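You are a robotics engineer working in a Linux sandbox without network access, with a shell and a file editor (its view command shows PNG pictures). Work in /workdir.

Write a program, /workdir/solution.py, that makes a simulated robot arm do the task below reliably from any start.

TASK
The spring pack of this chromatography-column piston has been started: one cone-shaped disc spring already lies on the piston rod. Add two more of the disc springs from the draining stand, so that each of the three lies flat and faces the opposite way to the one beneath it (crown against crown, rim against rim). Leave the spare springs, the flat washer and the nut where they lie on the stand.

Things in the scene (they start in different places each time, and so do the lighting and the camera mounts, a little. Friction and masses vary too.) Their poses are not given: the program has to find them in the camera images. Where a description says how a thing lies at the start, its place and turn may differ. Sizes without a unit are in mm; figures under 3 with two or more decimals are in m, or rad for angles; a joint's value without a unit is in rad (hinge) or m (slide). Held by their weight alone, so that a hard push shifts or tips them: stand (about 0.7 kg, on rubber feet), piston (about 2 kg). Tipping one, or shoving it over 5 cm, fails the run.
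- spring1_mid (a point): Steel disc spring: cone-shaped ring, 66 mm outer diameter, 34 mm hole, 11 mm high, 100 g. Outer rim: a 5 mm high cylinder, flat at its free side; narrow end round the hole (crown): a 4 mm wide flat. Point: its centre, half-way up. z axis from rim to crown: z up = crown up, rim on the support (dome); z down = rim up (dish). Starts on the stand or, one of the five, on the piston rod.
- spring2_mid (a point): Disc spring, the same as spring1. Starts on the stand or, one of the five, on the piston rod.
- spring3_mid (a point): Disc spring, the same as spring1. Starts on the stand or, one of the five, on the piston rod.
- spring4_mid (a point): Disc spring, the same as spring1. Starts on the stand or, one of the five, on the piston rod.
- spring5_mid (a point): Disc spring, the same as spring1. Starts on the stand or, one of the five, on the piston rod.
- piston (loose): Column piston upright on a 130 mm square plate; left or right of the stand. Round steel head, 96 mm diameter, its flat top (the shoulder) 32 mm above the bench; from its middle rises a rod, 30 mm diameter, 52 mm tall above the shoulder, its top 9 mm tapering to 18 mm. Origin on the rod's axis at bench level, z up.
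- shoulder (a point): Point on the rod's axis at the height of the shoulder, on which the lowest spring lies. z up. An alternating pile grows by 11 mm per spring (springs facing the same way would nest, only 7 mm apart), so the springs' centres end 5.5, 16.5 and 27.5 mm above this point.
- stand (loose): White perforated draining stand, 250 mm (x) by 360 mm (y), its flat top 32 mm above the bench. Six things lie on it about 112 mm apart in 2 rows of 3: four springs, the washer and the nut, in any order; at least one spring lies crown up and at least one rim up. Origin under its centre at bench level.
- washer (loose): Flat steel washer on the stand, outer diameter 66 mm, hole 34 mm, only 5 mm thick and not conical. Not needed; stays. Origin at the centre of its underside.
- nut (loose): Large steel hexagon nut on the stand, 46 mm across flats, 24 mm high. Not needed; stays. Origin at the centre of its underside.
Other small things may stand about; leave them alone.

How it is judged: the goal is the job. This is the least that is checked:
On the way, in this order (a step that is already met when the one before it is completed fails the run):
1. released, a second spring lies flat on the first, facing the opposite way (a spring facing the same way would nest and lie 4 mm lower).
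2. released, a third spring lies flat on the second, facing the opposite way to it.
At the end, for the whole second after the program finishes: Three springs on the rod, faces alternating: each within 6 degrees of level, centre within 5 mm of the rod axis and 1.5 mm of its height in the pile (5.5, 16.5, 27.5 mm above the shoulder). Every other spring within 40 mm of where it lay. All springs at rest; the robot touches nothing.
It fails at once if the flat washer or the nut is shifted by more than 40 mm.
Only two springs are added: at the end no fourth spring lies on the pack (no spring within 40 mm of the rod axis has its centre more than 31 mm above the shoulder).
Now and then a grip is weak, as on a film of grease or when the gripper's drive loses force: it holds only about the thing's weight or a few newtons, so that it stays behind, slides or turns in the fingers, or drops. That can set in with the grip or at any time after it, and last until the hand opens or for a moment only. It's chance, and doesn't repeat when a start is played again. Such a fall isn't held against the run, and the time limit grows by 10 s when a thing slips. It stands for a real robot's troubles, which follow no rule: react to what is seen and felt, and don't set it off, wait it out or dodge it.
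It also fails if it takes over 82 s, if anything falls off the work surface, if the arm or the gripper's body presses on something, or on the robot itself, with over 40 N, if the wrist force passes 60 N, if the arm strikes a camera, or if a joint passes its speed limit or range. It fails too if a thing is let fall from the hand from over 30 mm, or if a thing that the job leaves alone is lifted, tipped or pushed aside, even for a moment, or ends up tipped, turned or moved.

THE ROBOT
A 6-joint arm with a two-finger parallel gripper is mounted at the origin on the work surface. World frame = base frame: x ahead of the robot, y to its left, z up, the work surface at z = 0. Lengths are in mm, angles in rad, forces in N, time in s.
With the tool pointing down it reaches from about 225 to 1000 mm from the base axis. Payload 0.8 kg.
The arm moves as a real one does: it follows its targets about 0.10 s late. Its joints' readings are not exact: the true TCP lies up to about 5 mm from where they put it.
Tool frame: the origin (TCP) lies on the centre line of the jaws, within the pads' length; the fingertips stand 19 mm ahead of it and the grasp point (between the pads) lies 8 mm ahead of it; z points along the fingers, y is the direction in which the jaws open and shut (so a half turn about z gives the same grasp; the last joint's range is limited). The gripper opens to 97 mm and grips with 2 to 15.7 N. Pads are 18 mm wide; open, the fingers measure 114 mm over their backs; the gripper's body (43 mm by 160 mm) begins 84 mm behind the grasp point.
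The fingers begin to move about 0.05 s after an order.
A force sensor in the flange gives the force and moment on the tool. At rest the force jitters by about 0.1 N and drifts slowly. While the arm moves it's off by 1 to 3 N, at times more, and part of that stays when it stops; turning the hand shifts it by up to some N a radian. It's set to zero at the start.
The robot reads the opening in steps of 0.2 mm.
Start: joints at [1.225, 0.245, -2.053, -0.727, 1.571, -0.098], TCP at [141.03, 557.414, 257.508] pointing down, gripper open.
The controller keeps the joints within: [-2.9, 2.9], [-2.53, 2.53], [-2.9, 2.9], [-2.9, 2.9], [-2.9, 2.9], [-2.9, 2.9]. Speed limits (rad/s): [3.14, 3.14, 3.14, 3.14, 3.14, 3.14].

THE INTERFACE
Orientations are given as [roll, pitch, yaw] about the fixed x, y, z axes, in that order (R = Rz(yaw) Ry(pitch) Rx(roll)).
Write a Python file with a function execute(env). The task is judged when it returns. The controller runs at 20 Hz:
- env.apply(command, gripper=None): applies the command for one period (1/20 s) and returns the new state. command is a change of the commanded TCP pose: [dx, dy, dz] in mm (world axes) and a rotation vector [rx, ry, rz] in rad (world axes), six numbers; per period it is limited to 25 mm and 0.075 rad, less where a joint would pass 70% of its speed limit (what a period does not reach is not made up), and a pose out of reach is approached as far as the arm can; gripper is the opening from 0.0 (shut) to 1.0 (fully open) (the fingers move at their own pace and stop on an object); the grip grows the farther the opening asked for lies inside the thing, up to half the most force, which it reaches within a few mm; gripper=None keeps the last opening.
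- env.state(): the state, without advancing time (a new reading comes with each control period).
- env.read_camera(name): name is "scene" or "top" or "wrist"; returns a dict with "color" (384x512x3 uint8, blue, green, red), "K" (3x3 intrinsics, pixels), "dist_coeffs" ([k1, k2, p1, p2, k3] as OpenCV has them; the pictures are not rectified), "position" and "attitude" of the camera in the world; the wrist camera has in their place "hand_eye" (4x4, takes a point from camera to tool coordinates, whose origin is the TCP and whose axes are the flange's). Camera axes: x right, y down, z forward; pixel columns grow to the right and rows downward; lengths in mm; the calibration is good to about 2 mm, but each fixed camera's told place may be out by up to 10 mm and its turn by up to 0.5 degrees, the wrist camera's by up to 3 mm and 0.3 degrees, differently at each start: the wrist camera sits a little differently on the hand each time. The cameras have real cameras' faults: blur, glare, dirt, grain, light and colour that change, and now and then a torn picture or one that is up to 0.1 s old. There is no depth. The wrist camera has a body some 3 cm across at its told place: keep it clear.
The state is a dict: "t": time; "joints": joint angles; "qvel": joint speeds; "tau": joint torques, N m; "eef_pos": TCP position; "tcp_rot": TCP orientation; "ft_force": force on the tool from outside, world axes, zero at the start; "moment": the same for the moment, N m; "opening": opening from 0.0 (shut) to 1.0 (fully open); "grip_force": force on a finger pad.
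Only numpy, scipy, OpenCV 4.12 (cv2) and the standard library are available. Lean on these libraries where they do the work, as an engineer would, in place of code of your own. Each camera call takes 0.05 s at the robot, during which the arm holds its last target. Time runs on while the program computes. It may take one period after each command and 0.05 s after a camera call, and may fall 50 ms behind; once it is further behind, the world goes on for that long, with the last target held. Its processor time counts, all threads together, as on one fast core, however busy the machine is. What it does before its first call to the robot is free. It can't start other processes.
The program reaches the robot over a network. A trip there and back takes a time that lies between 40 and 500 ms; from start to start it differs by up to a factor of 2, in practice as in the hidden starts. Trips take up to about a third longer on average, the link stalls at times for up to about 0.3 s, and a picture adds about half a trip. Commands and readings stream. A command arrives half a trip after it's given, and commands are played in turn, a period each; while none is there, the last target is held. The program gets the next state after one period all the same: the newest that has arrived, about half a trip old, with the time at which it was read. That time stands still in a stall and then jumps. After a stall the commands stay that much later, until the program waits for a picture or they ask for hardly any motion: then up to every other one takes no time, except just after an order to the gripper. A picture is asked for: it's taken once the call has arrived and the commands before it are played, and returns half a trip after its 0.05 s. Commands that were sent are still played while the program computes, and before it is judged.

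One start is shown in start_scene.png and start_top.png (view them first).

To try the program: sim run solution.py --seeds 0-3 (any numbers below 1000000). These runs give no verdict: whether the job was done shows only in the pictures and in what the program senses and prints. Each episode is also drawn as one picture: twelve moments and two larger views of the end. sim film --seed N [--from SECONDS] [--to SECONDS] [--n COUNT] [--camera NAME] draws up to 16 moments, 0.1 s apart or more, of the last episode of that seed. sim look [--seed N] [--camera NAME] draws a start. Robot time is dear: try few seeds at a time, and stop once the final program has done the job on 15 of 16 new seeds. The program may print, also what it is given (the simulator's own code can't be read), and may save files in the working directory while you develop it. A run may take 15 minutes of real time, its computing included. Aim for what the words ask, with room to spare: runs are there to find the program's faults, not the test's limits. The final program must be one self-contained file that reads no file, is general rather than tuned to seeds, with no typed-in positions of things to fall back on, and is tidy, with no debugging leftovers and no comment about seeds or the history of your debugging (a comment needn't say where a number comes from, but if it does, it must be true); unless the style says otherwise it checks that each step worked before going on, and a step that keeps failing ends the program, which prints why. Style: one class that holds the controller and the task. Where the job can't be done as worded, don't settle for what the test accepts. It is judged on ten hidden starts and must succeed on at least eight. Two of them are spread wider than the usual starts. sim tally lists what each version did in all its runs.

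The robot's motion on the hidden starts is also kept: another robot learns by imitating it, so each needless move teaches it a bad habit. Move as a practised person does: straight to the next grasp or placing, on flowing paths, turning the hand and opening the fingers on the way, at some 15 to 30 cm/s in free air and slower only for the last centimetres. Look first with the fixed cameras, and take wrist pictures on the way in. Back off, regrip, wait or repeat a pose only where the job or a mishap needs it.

View /workdir/start_scene.png

View /workdir/start_top.png

```bash
cd /workdir; ls -la; sim --help; sim run --help; sim look --help; sim film --help; nproc; python3 -V
```

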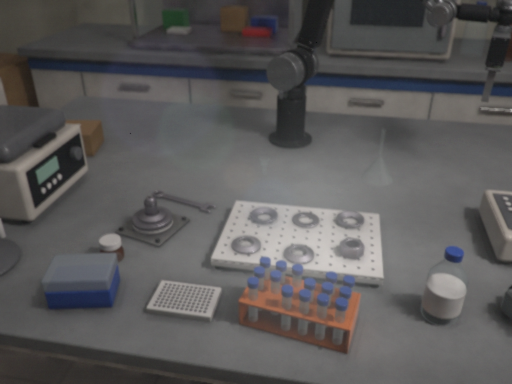

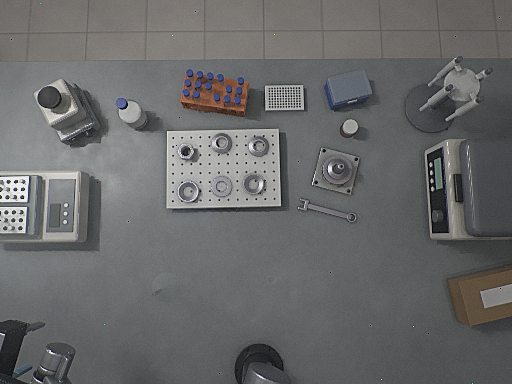

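```text
total 540
drwxr-xr-x  3 agent agent   4096 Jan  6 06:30 .
drwxr-xr-x 23 root  root    4096 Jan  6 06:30 ..
drwxr-xr-x  2 agent agent   4096 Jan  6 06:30 pics
-rw-r--r--  1 agent agent 224514 Jan  1  1970 start_scene.png
-rw-r--r--  1 agent agent 313285 Jan  1  1970 start_top.png
usage: sim [-h] {run,look,film,tally} ...

positional arguments:
  {run,look,film,tally}

options:
  -h, --help            show this help message and exit
usage: sim run [-h] [--seeds SEEDS] [--film] program

positional arguments:
  program

options:
  -h, --help     show this help message and exit
  --seeds SEEDS
  --film
usage: sim look [-h] [--seed SEED] [--camera CAMERA]

options:
  -h, --help       show this help message and exit
  --seed SEED
  --camera CAMERA
usage: sim film [-h] [--seed SEED] [--from START] [--to STOP] [--n N]
                [--camera CAMERA]

options:
  -h, --help       show this help message and exit
  --seed SEED
  --from START
  --to STOP
  --n N
  --camera CAMERA
4
Python 3.13.15
```

```bash
cd /workdir; mkdir -p d; cat > cap.py <<'E'
import numpy as np, cv2, pickle, time, os
def execute(env):
    s=env.state(); print(s)
    out={'s':s}
    for n in ['top','scene','wrist','top','scene']:
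        c=env.read_camera(n); out.setdefault(n,[]).append(c)
        print(n,{k:v for k,v in c.items() if k!='color'}, env.state()['t'])
    i=len(os.listdir('/workdir/d'))
    pickle.dump(out,open('/workdir/d/cap%d_%d.pkl'%(i,os.getpid()),'wb'))
E
sim run cap.py --seeds 0; ls d pics; python3 -c "import cv2,scipy,matplotlib"; pip list 2>/dev/null
```

```text
seed 0: ran (2.83 s)
  peaks (forces smoothed over 0.04 s; joint_speed as a share of its limit): {'wrist_N': 0.03, 'joint_speed': 0.0}
  printed:
    {'t': 0.0, 'joints': array([ 1.22459561,  0.24579625, -2.05318854, -0.72615818,  1.57080045,
           -0.09841138]), 'qvel': array([ 4.71922520e-04, -5.47354777e-04, -7.32414840e-04, -2.40523008e-03,
           -1.55946852e-03,  9.09405021e-05]), 'tau': array([ 1.64411131e-02, -1.36724182e+01,  1.00015257e+01, -1.50619056e+00,
           -3.91174265e-03,  8.05283603e-03]), 'eef_pos': array([140.877522  , 556.98545159, 256.74626714]), 'tcp_rot': array([-3.14138907e+00,  2.02005079e-03,  1.32300719e+00]), 'ft_force': array([0., 0., 0.]), 'moment': array([-2.80681087e-05, -3.94927256e-04,  2.38895604e-04]), 'grip_force': 0.0, 'opening': 1.000890637945319}
    top {'K': array([[370.96533333,   0.        , 257.036     ],
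           [  0.        , 371.09866667, 191.57466667],
           [  0.        ,   0.        ,   1.        ]]), 'dist_coeffs': array([ 8.700e-03, -5.664e-02, -3.500e-04,  8.000e-05,  3.764e-02]), 'position': array([ 413.41499798,  -11.67305652, 1191.16575125]), 'attitude': array([-3.03897699e+00, -1.68598141e-03, -1.58098173e+00])} 0.2167
    scene {'K': array([[489.65333333,   0.        , 255.07333333],
           [  0.        , 489.03466667, 196.748     ],
           [  0.        ,   0.        ,   1.        ]]), 'dist_coeffs': array([0., 0., 0., 0., 0.]), 'position': array([1548.90346544,  173.30575378,  690.07024843]), 'attitude': array([-2.11634763, -0.00998901,  1.74075434])} 0.55
    wrist {'K': array([[345.92,   0.  , 256.3 ],
           [  0.  , 345.76, 191.82],
           [  0.  ,   0.  ,   1.  ]]), 'dist_coeffs': array([-0.028 ,  0.0185,  0.    ,  0.    ,  0.    ]), 'hand_eye': array([[-6.57303842e-04, -9.62624291e-01, -2.70839514e-01,
             7.36953968e+01],
           [ 9.99999771e-01, -5.88533290e-04, -3.35132968e-04,
            -7.22823879e+00],
           [ 1.63209065e-04, -2.70839672e-01,  9.62624457e-01,
            -1.33736407e+02],
           [ 0.00000000e+00,  0.00000000e+00,  0.00000000e+00,
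             1.00000000e+00]])} 0.8417
    top {'K': array([[370.96533333,   0.        , 257.036     ],
           [  0.        , 371.09866667, 191.57466667],
           [  0.        ,   0.        ,   1.        ]]), 'dist_coeffs': array([ 8.700e-03, -5.664e-02, -3.500e-04,  8.000e-05,  3.764e-02]), 'position': array([ 413.41499798,  -11.67305652, 1191.16575125]), 'attitude': array([-3.03897699e+00, -1.68598141e-03, -1.58098173e+00])} 1.15
    scene {'K': array([[489.65333333,   0.        , 255.07333333],
           [  0.        , 489.03466667, 196.748     ],
           [  0.        ,   0.        ,   1.        ]]), 'dist_coeffs': array([0., 0., 0., 0., 0.]), 'position': array([1548.90346544,  173.30575378,  690.07024843]), 'attitude': array([-2.11634763, -0.00998901,  1.74075434])} 1.4417
1 run
d:
cap0_892.pkl

pics:
Traceback (most recent call last):
  File "<string>", line 1, in <module>
    import cv2,scipy,matplotlib
ModuleNotFoundError: No module named 'matplotlib'
```

```bash
cd /workdir; for s in 1 2 3 4 5 6 7 8; do sim look --seed $s --camera top; done; sim look --seed 1 --camera wrist; sim look --seed 1; ls -la pics; sim tally
```

```text
picture: /workdir/pics/look_1.png
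picture: /workdir/pics/look_2.png
picture: /workdir/pics/look_3.png
picture: /workdir/pics/look_4.png
picture: /workdir/pics/look_5.png
picture: /workdir/pics/look_6.png
picture: /workdir/pics/look_7.png
picture: /workdir/pics/look_8.png
picture: /workdir/pics/look_9.png
picture: /workdir/pics/look_10.png
total 3004
drwxr-xr-x 2 agent agent   4096 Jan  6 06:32 .
drwxr-xr-x 4 agent agent   4096 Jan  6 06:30 ..
-rw-r--r-- 1 agent agent 302398 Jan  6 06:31 look_1.png
-rw-r--r-- 1 agent agent 193386 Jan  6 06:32 look_10.png
-rw-r--r-- 1 agent agent 421878 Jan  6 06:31 look_2.png
-rw-r--r-- 1 agent agent 327949 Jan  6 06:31 look_3.png
-rw-r--r-- 1 agent agent 293112 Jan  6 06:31 look_4.png
-rw-r--r-- 1 agent agent 294143 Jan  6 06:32 look_5.png
-rw-r--r-- 1 agent agent 438030 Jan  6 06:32 look_6.png
-rw-r--r-- 1 agent agent 286945 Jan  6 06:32 look_7.png
-rw-r--r-- 1 agent agent 304743 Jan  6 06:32 look_8.png
-rw-r--r-- 1 agent agent 186896 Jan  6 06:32 look_9.png
version 1, cap.py: 1 runs, on seeds 0; peak wrist force 0 N, highest fall 0 mm, largest shift of a thing to be left alone 0 mm
The program as it stands hasn't run.
```

```bash
cd /workdir; python3 -c "
import cv2,numpy as np
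ims=[cv2.imread('pics/look_%d.png'%i) for i in range(1,11)]
print([i.shape for i in ims])
cv2.imwrite('m.png',np.vstack([np.hstack(ims[i:i+3]) for i in (0,3,6)]))
"
```

View /workdir/m.png

```text
[(384, 512, 3), (384, 512, 3), (384, 512, 3), (384, 512, 3), (384, 512, 3), (384, 512, 3), (384, 512, 3), (384, 512, 3), (384, 512, 3), (384, 512, 3)]
```

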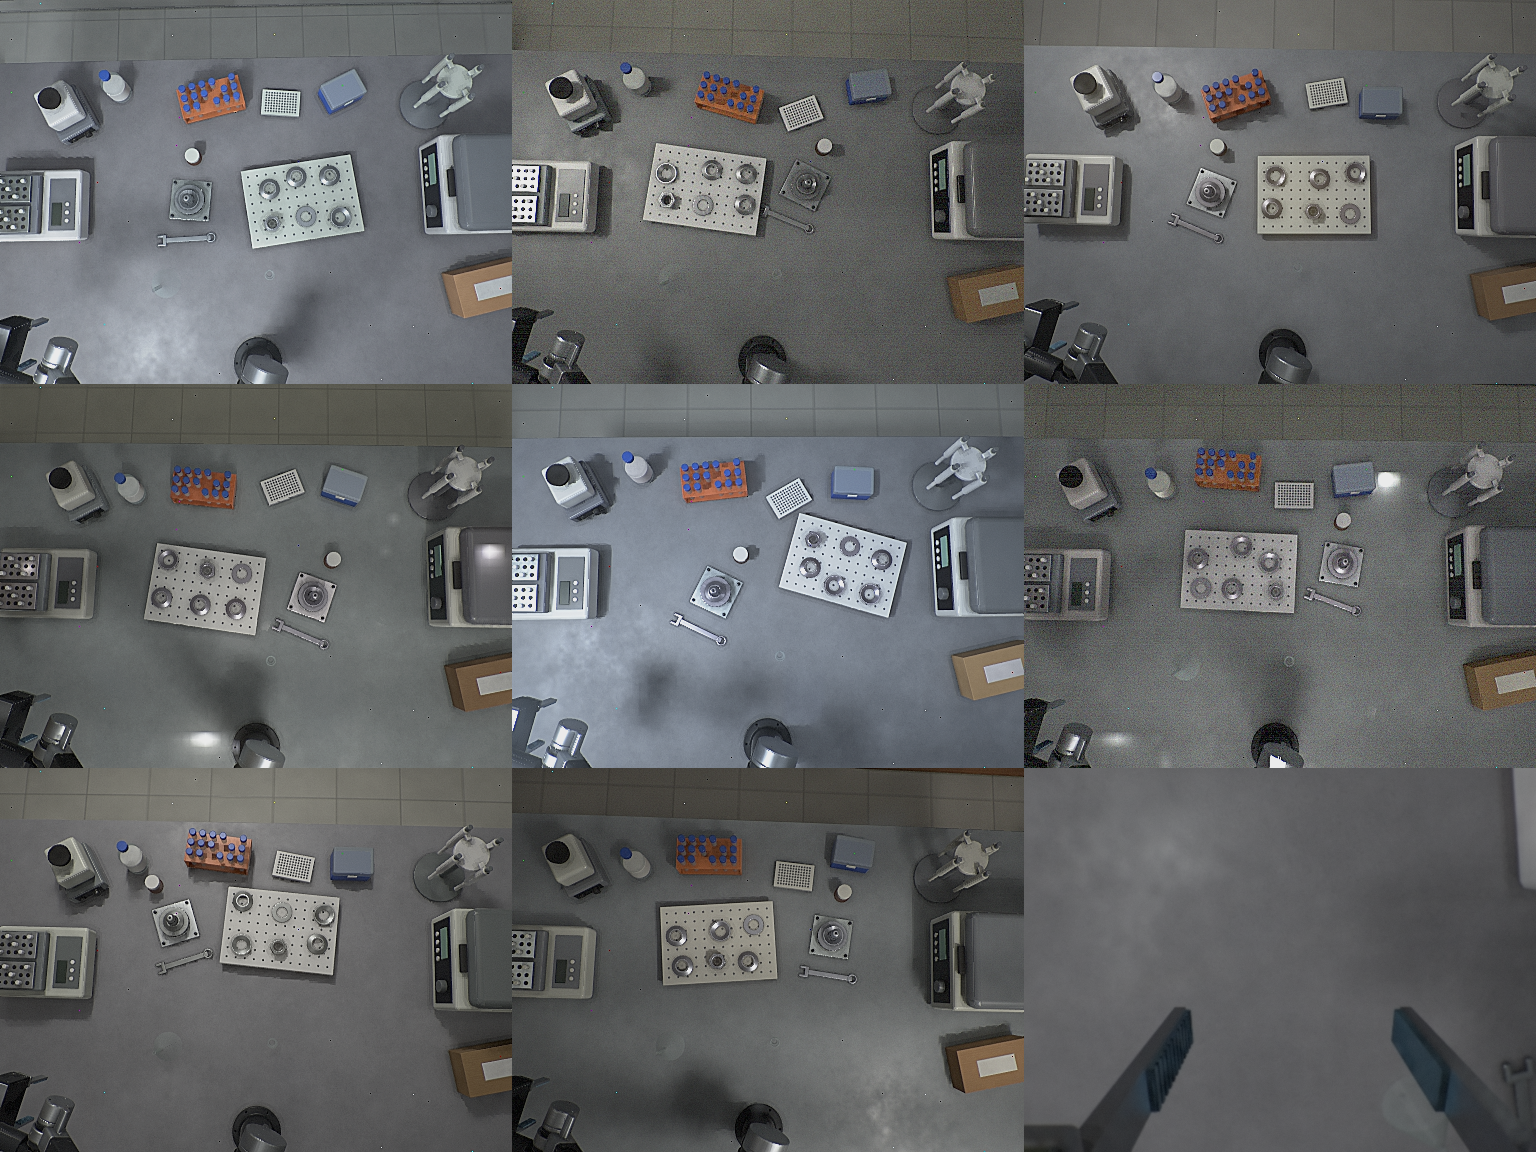

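```bash
cd /workdir; python3 -c "
import cv2,numpy as np
ims=[cv2.imread('pics/look_%d.png'%i) for i in (1,2,4,6)]
cv2.imwrite('m.png',np.vstack([np.hstack([cv2.resize(i[125:255,130:380],None,fx=3.5,fy=3.5,interpolation=cv2.INTER_CUBIC) for i in ims[k:k+2]]) for k in (0,2)]))
"
```

View /workdir/m.png

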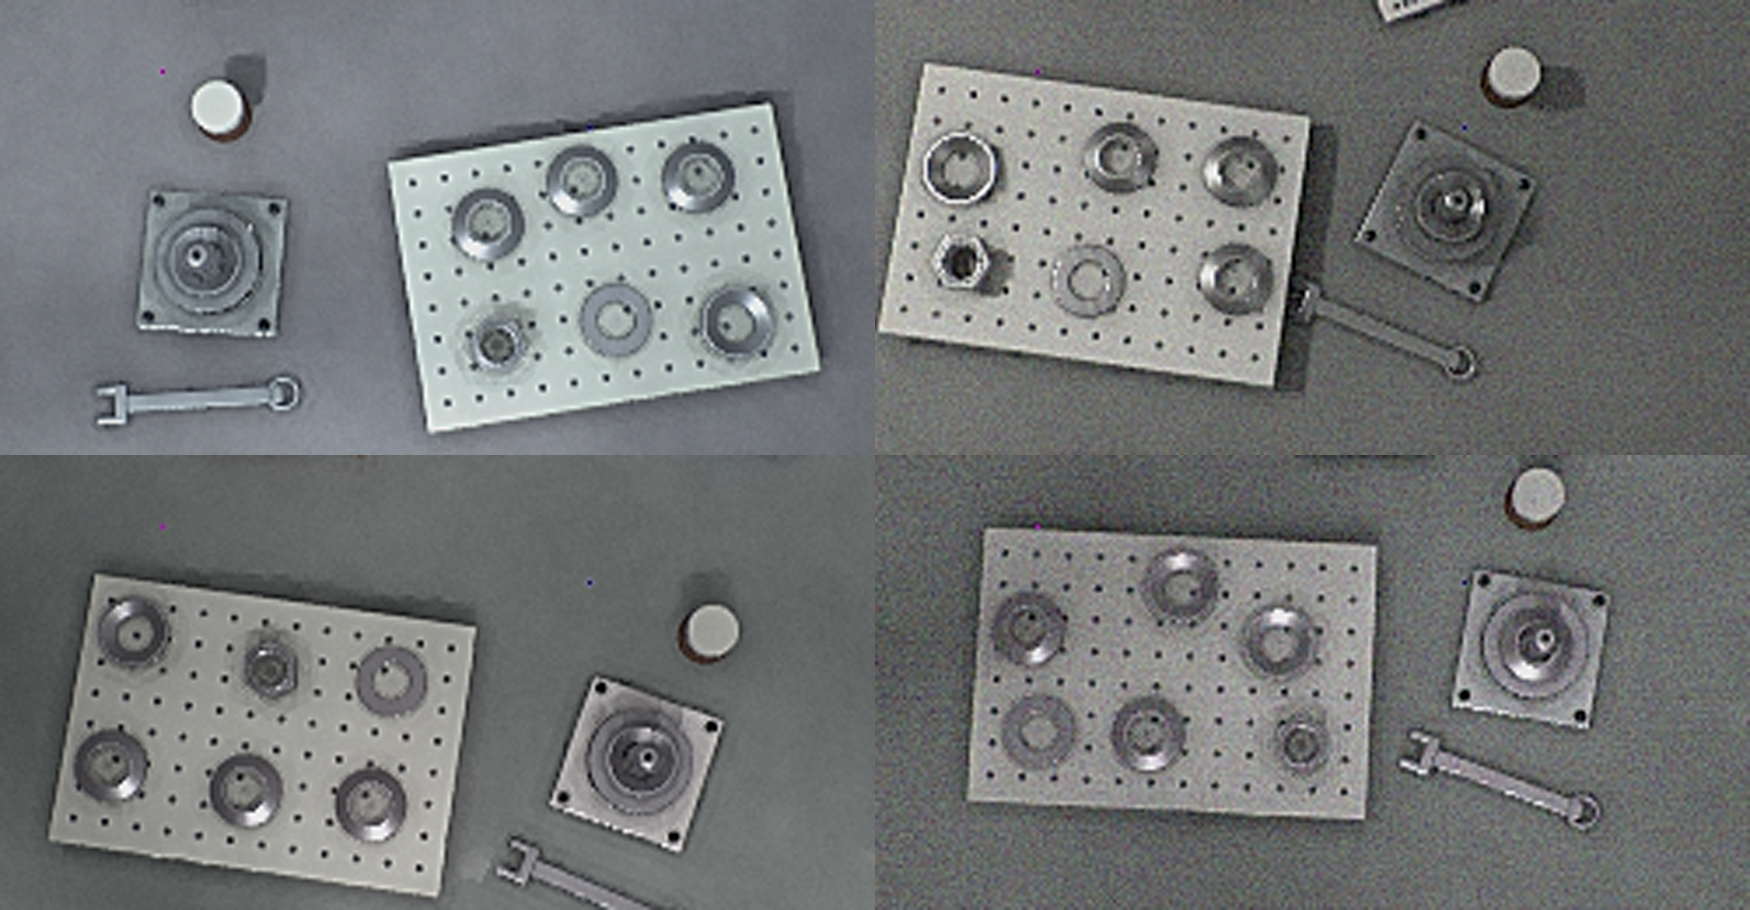

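```bash
cd /workdir; mkdir -p looks; for i in 1 2 3 4 5 6 7 8; do cp pics/look_$i.png looks/top_$i.png; done; cp start_top.png looks/top_0.png
cat > topdet.py <<'E'
import numpy as np, cv2
from scipy.spatial.transform import Rotation as Rot
def view(c, pose=None):
    if 'hand_eye' in c:
        T=pose@c['hand_eye']; R,p=T[:3,:3],T[:3,3]
    else:
        R,p=Rot.from_euler('xyz',c['attitude']).as_matrix(),c['position']
    g=cv2.cvtColor(c['color'],cv2.COLOR_BGR2GRAY).astype(np.float32)
    return dict(R=R,p=np.array(p),K=c['K'],d=c['dist_coeffs'],g=g,color=c['color'])
def project(v,P):
    P=np.asarray(P,float); c=(P-v['p'])@v['R']
    x,y=c[...,0]/c[...,2],c[...,1]/c[...,2]; k1,k2,p1,p2,k3=v['d']; r=x*x+y*y
    f=1+r*(k1+r*(k2+r*k3))
    return np.stack([v['K'][0,0]*(x*f+2*p1*x*y+p2*(r+2*x*x))+v['K'][0,2], v['K'][1,1]*(y*f+p1*(r+2*y*y)+2*p2*x*y)+v['K'][1,2]],-1)
def plan(v,centre,half,z,step,img=None):
    xs=centre[0]+np.arange(-half[0],half[0]+1e-6,step); ys=centre[1]+np.arange(-half[1],half[1]+1e-6,step)
    P=np.stack([*np.meshgrid(xs,ys,indexing='ij'),np.full((len(xs),len(ys)),z)],-1)
    uv=project(v,P).astype(np.float32)
    return cv2.remap(v['g'] if img is None else img,uv,None,cv2.INTER_LINEAR,borderMode=cv2.BORDER_REPLICATE),P[...,:2]
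def rot2(a): return np.array([[np.cos(a),-np.sin(a)],[np.sin(a),np.cos(a)]])
def gather(img,offs):
    m=int(np.abs(offs).max())+2
    pad=cv2.copyMakeBorder(img,m,m,m,m,cv2.BORDER_CONSTANT,value=0); h,w=img.shape
    return np.array([pad[m+i:m+i+h,m+j:m+j+w] for i,j in np.rint(offs).astype(int)])
def find_stand(v):
    step=4.
    im,XY=plan(v,(560,0),(340,560),32,step,cv2.GaussianBlur(v['g'],(0,0),0.8))
    L=np.log(im+10); G=[np.tanh(cv2.Sobel(L,cv2.CV_32F,*d,ksize=3)/8/0.05) for d in ((0,1),(1,0))]
    best=(-9,)
    t=np.linspace(-.9,.9,10)
    for a in np.radians(np.arange(-45,46,2)):
        R=rot2(a); s=[]
        for n,hn,ht in ((R[:,0],125,180),(R[:,1],180,125)):
            g=G[0]*np.float32(n[0])+G[1]*np.float32(n[1]); tang=np.array([-n[1],n[0]])
            for sg in (1,-1):
                s.append(-sg*gather(g,(sg*hn*n+np.outer(t*ht,tang))/step).mean(0))
        s=np.mean(s,0)+np.min(s,0); k=np.unravel_index(s.argmax(),s.shape)
        if s[k]>best[0]: best=(s[k],XY[k],a)
    return best
def find_piston(v,stand,yaw):
    step=2.5
    im,XY=plan(v,stand,(260,520),12,step)
    L=np.log(im+10)
    dots=cv2.morphologyEx(cv2.GaussianBlur(L,(0,0),0.8),cv2.MORPH_BLACKHAT,cv2.getStructuringElement(cv2.MORPH_ELLIPSE,(7,7)))
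    dots=cv2.dilate(np.minimum(dots,0.6),np.ones((3,3)))
    loc=np.abs((XY-stand)@rot2(yaw))
    ok=(loc[...,1]>230)&(loc[...,0]<200)
    S=[]
    for a in np.radians(np.arange(0,90,3)):
        b=a+np.pi/4+np.arange(4)*np.pi/2
        d=gather(dots,np.c_[np.cos(b),np.sin(b)]*73.5/step)
        b=a+np.arange(4)*np.pi/2
        e=gather(dots,np.c_[np.cos(b),np.sin(b)]*57/step)
        S.append(d.min(0)+d.mean(0)-0.5*e.mean(0))
    S=np.array(S); s=cv2.GaussianBlur(S.max(0),(0,0),1)*ok
    k=np.unravel_index(s.argmax(),s.shape)
    s2=s*(np.linalg.norm(XY-XY[k],axis=-1)>30)
    return s[k],XY[k],np.radians(3*S[:,k[0],k[1]].argmax()),s2.max()
def find_parts(v,stand,yaw):
    step=2.
    im,XY=plan(v,stand,(200,230),38,step)
    L=np.log(im+10)
    L=cv2.morphologyEx(L,cv2.MORPH_CLOSE,np.ones((3,3)))
    loc=(XY-stand)@rot2(yaw)
    inside=(np.abs(loc)<(120,175)).all(-1)
    white=np.median(L[inside]); D=np.minimum(np.abs(L-white),0.25)*inside
    r=np.hypot(*np.mgrid[-22:23,-22:23])*step
    a=((r>18)&(r<32)).astype(np.float32); b=((r>35)&(r<43)).astype(np.float32)
    s=cv2.filter2D(D.astype(np.float32),-1,a/a.sum()-b/b.sum())
    out=[]
    for x in (-56,56):
        for y in (-112,0,112):
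            m=s*(np.abs(loc-(x,y))<40).all(-1); k=np.unravel_index(m.argmax(),m.shape); out.append(XY[k])
    return np.array(out)
if __name__=='__main__':
    import pickle,glob,time
    c=pickle.load(open(glob.glob('d/cap0*')[0],'rb'))['top'][0]; ims=[]
    for f in sorted(glob.glob('looks/top_*')):
        c['color']=cv2.imread(f); v=view(c); t=time.time(); s=find_stand(v);t1=time.time(); p=find_piston(v,s[1],s[2]); t2=time.time(); it=find_parts(v,s[1],s[2])
        print(f,np.round([s[0],*s[1],np.degrees(s[2])],2),np.round([p[0],p[3],*p[1]],2),((p[1]-s[1])@rot2(s[2])).round(),np.round([t1-t,t2-t1,time.time()-t2],2))
        im=c['color'].copy()
        for q in list(it)+[p[1]]:
            cv2.circle(im,tuple(project(v,[*q,35]).round().astype(int)),2,(0,0,255),-1)
        ims.append(im[100:280,100:420])
    cv2.imwrite('m.png',cv2.resize(np.vstack([np.hstack(ims[i:i+3]) for i in (0,3,6)]),None,fx=1.6,fy=1.6))
E
python3 topdet.py
```

View /workdir/m.png

```text
looks/top_0.png [  2. 608.  92.   1.] [ 1.050e+00  4.700e-01  6.005e+02 -2.705e+02] [ -14. -362.] [0.12 0.3  0.04]
looks/top_1.png [   1.22  504.   -156.      9.  ] [1.150e+00 4.500e-01 5.115e+02 1.990e+02] [ 63. 349.] [0.11 0.07 0.04]
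looks/top_2.png [  2.08 544.   188.    -9.  ] [   1.17    0.61  556.5  -132.  ] [  62. -314.] [0.11 0.06 0.03]
looks/top_3.png [   1.98  524.   -116.     -1.  ] [1.15e+00 4.60e-01 5.34e+02 2.09e+02] [  4. 325.] [0.11 0.07 0.04]
looks/top_4.png [  1.2 496.  148.   -9. ] [ 1.17e+00  4.40e-01  4.66e+02 -1.87e+02] [  23. -336.] [0.12 0.07 0.04]
looks/top_5.png [   2.27  568.   -248.    -17.  ] [1.090e+00 4.500e-01 4.855e+02 1.545e+02] [-197.  361.] [0.12 0.06 0.03]
looks/top_6.png [  2.01 552.   116.    -3.  ] [ 1.12e+00  4.90e-01  5.72e+02 -2.09e+02] [  37. -324.] [0.11 0.06 0.03]
looks/top_7.png [  2.1 628.  -88.   -7. ] [1.120e+00 5.800e-01 6.580e+02 2.495e+02] [-11. 339.] [0.12 0.08 0.04]
looks/top_8.png [  2.02 588.   148.     3.  ] [ 1.160e+00  4.100e-01  6.080e+02 -2.145e+02] [   1. -363.] [0.11 0.08 0.03]
```

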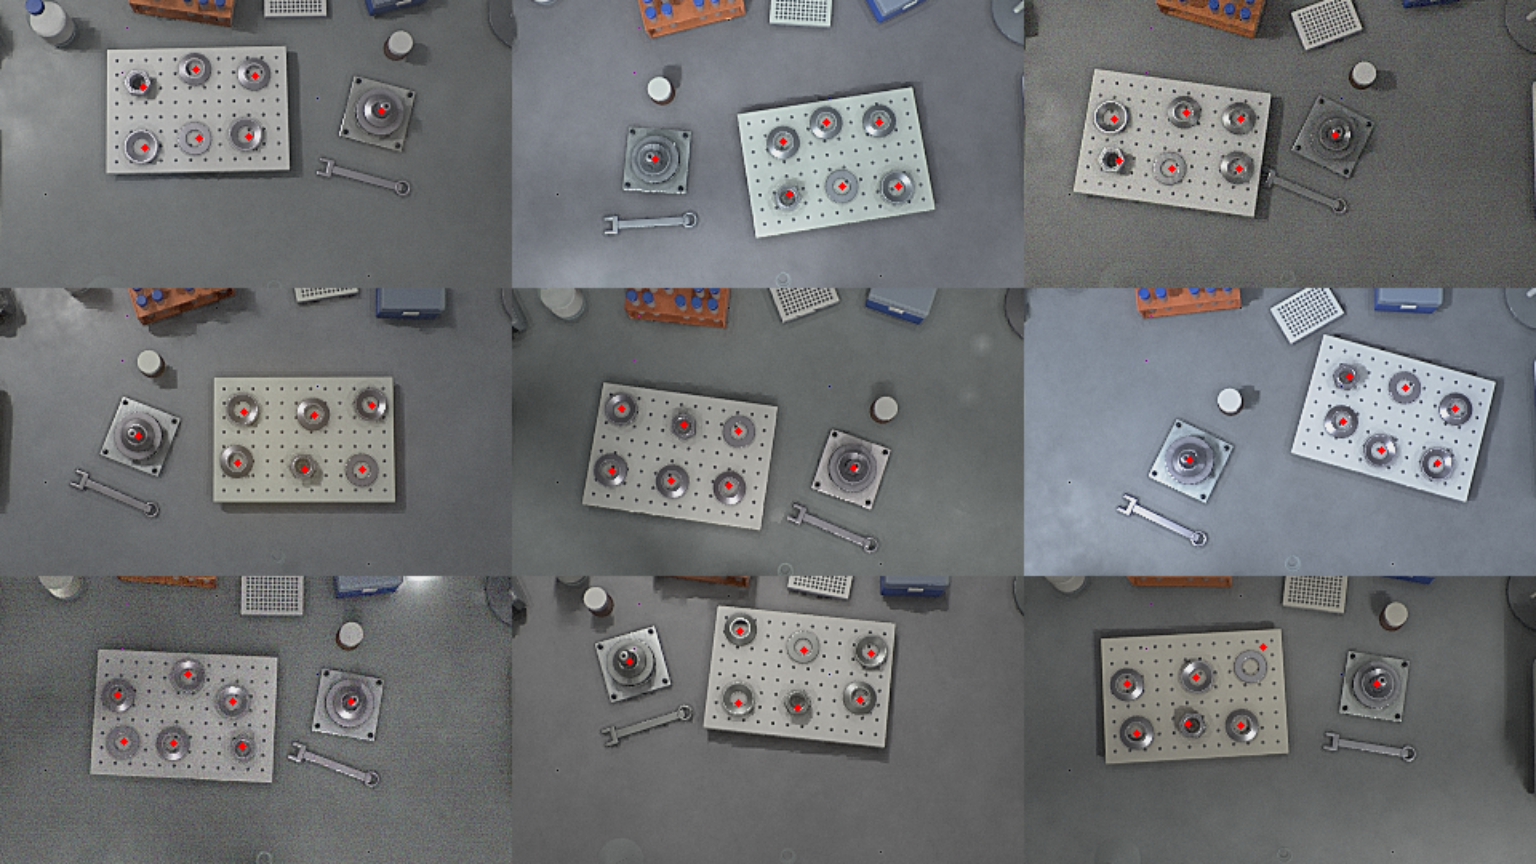

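```bash
cd /workdir; (sed '/^if __name__/,$d' topdet.py; cat <<'E'
import pickle,os
def execute(env):
    s=env.state(); cur=[s['eef_pos'].copy(),Rot.from_euler('xyz',s['tcp_rot'])]
    out={'top':env.read_camera('top'),'scene':env.read_camera('scene'),'w':[]}
    v=view(out['top']); _,st,yaw=find_stand(v); _,pi,_,_=find_piston(v,st,yaw); it=find_parts(v,st,yaw)
    out.update(st=st,yaw=yaw,pi=pi,it=it)
    def go(p,y,g=None):
        p=np.array(p,float); R=Rot.from_euler('xyz',[np.pi,0,y]); d=p-cur[0]; r=(R*cur[1].inv()).as_rotvec()
        n=int(max(np.linalg.norm(d)/250*1.5,np.linalg.norm(r)/0.9*1.5,0.4)*20)+1
        u=np.linspace(0,1,n+1); u=np.diff(u*u*(3-2*u))
        for k in u: env.apply([*(d*k),*(r*k)],g)
        for k in range(4): env.apply(np.zeros(6),g)
        cur[:]=p,R
        c=env.read_camera('wrist'); s=env.state(); out['w'].append((c,s))
        print(round(s['t'],2),(s['eef_pos']-p).round(2),s['tcp_rot'].round(3),s['ft_force'].round(1))
    side=np.sign(pi[1]-st[1]); mid=st*0.62+pi*0.38
    go([mid[0],mid[1]+70,290],np.pi/2)
    go([mid[0]+30,mid[1],280],0)
    go([st[0]+10,st[1],190],0)
    k=np.argmin(np.linalg.norm(it-pi,axis=1))
    go([*it[k],110],0)
    go([pi[0]+20,pi[1],190],0)
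    go([*pi,120],0)
    pickle.dump(out,open('/workdir/d/w_%d_%d.pkl'%(st[0],st[1]),'wb'))
E
) > cap.py; sed -i 's/loc\[...,0\]<200/loc[...,0]<260/' cap.py; sim run cap.py --seeds 1-6; ls -tr d
```

```text
seed 1: ran (15.49 s, 0.08 s of it while the program computed)
  peaks (forces smoothed over 0.04 s; joint_speed as a share of its limit): {'wrist_N': 1.43, 'joint_speed': 0.26}
  printed:
    4.88 [0.06 0.4  0.77] [ 3.141e+00 -2.000e-03  1.571e+00] [1.3 1.8 0.2]
    8.04 [0.08 0.52 0.63] [-3.141e+00 -1.000e-03  0.000e+00] [-8.6  0.2  0.4]
    9.57 [ 0.28 -0.15  0.58] [ 3.141e+00 -2.000e-03 -1.000e-03] [-8.7  0.7  0.4]
    10.93 [-1.58  0.55 -0.48] [-3.141e+00  1.000e-03 -0.000e+00] [-8.5 -0.   0.1]
    13.12 [-0.    0.59  0.62] [ 3.141e+00 -2.000e-03  0.000e+00] [-8.3  0.4  0.1]
    14.11 [2.15 0.85 3.76] [-3.14  -0.008 -0.   ] [-8.5  0.2  0.4]
seed 2: ran (16.27 s, 0.53 s of it while the program computed)
  peaks (forces smoothed over 0.04 s; joint_speed as a share of its limit): {'wrist_N': 1.46, 'joint_speed': 0.26}
  printed:
    5.38 [0.03 0.4  0.68] [ 3.142e+00 -2.000e-03  1.571e+00] [ 0.1  0.3 -0.3]
    8.64 [0.14 0.49 0.69] [-3.141e+00 -2.000e-03  0.000e+00] [-2.7 -2.  -0.2]
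    10.23 [0.43 0.33 1.07] [-3.142e+00 -3.000e-03 -0.000e+00] [-2.9 -2.  -0.2]
    11.87 [-1.24  0.15 -0.43] [ 3.141e+00  1.000e-03 -0.000e+00] [-2.5 -1.5  0. ]
    13.78 [-0.1   0.27  0.54] [-3.141e+00 -2.000e-03 -0.000e+00] [-2.8 -0.9 -0.1]
    14.85 [2.15 0.16 3.82] [ 3.14e+00 -8.00e-03  1.00e-03] [-2.8 -1.6 -0.2]
seed 3: ran (15.93 s, 0.15 s of it while the program computed)
  peaks (forces smoothed over 0.04 s; joint_speed as a share of its limit): {'wrist_N': 1.15, 'joint_speed': 0.26}
  printed:
    5.0 [0.06 0.39 0.77] [ 3.141e+00 -2.000e-03  1.571e+00] [-1.3  0.6 -1. ]
    8.24 [0.08 0.5  0.63] [-3.141e+00 -1.000e-03 -0.000e+00] [ 0.1 -2.7 -0.8]
    9.81 [ 0.3  -0.18  0.55] [ 3.141e+00 -2.000e-03 -1.000e-03] [ 0.4 -2.7 -0.4]
    11.45 [-0.03  0.18  0.91] [ 3.142e+00 -2.000e-03 -0.000e+00] [ 0.2 -2.8 -0.7]
    13.47 [-0.18  0.57  0.82] [ 3.141e+00 -2.000e-03  0.000e+00] [ 0.5 -2.9 -0.7]
    14.52 [1.27 0.62 0.43] [ 3.141e+00 -2.000e-03 -0.000e+00] [-0.  -2.6 -0.5]
seed 4: ran (15.92 s, 0.09 s of it while the program computed)
  peaks (forces smoothed over 0.04 s; joint_speed as a share of its limit): {'wrist_N': 1.39, 'joint_speed': 0.26}
  printed:
    4.81 [0.05 0.38 0.67] [ 3.142e+00 -2.000e-03  1.571e+00] [ 1.2 -0.5 -0.1]
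    8.11 [0.17 0.47 0.74] [-3.141e+00 -2.000e-03 -0.000e+00] [ 1.2  7.5 -0.3]
    9.75 [0.46 0.47 0.67] [ 3.141e+00 -2.000e-03 -0.000e+00] [1.2 6.4 0.5]
    11.25 [-0.68  0.33 -0.07] [ 3.141 -0.     0.   ] [ 0.5  7.1 -0. ]
    13.38 [-0.19  0.37  0.58] [-3.141e+00 -2.000e-03 -0.000e+00] [0.7 7.7 0.4]
    14.51 [ 1.74 -0.01  2.98] [ 3.139e+00 -7.000e-03  1.000e-03] [1.3 6.5 0.8]
seed 5: ran (16.89 s)
  peaks (forces smoothed over 0.04 s; joint_speed as a share of its limit): {'wrist_N': 1.39, 'joint_speed': 0.26}
  printed:
    5.43 [0.06 0.44 0.68] [ 3.142e+00 -2.000e-03  1.571e+00] [-0.5 -0.7  0.8]
    8.69 [0.13 0.5  0.69] [-3.141e+00 -2.000e-03 -0.000e+00] [ 5.6 -1.8 -0.1]
    10.41 [-0.14  0.1   0.22] [ 3.142e+00 -1.000e-03 -1.000e-03] [ 5.3 -1.8  0.1]
    11.8 [ 0.85 -0.44  1.56] [ 3.141e+00 -4.000e-03 -1.000e-03] [ 4.4 -2.4  0.2]
    14.31 [-0.18  0.58  0.57] [ 3.141e+00 -2.000e-03  0.000e+00] [ 5.4 -2.2 -0.2]
    15.48 [1.24 0.54 2.25] [-3.141 -0.005 -0.   ] [ 5.  -1.5  0.1]
seed 6: ran (15.57 s, 0.17 s of it while the program computed)
  peaks (forces smoothed over 0.04 s; joint_speed as a share of its limit): {'wrist_N': 1.42, 'joint_speed': 0.26}
  printed:
    5.08 [0.05 0.43 0.68] [ 3.142e+00 -2.000e-03  1.571e+00] [-2.4  0.5 -0.1]
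    8.21 [0.1  0.5  0.69] [-3.141e+00 -2.000e-03  0.000e+00] [ 2.8 -6.6  0.4]
    9.63 [0.56 0.32 0.7 ] [ 3.141e+00 -2.000e-03 -0.000e+00] [ 3.8 -7.3  0.1]
    11.3 [0.3  0.45 1.09] [ 3.14e+00 -3.00e-03  0.00e+00] [ 3.8 -6.7  0.5]
    13.27 [-0.32  0.54  0.69] [-3.142e+00 -2.000e-03 -0.000e+00] [ 3.6 -6.6  0.2]
    14.2 [ 1.45 -0.01  0.72] [ 3.141e+00 -3.000e-03  0.000e+00] [ 3.8 -6.5  0.5]
seed 1 drawn, picture: /workdir/pics/film_7_1.png
seed 2 drawn, picture: /workdir/pics/film_7_2.png
seed 3 drawn, picture: /workdir/pics/film_7_3.png
seed 4 drawn, picture: /workdir/pics/film_7_4.png
seed 5 drawn, picture: /workdir/pics/film_7_5.png
seed 6 drawn, picture: /workdir/pics/film_7_6.png
6 run
cap0_892.pkl
w_492_-140.pkl
w_488_176.pkl
w_504_-96.pkl
w_544_192.pkl
w_548_116.pkl
w_552_-248.pkl
```

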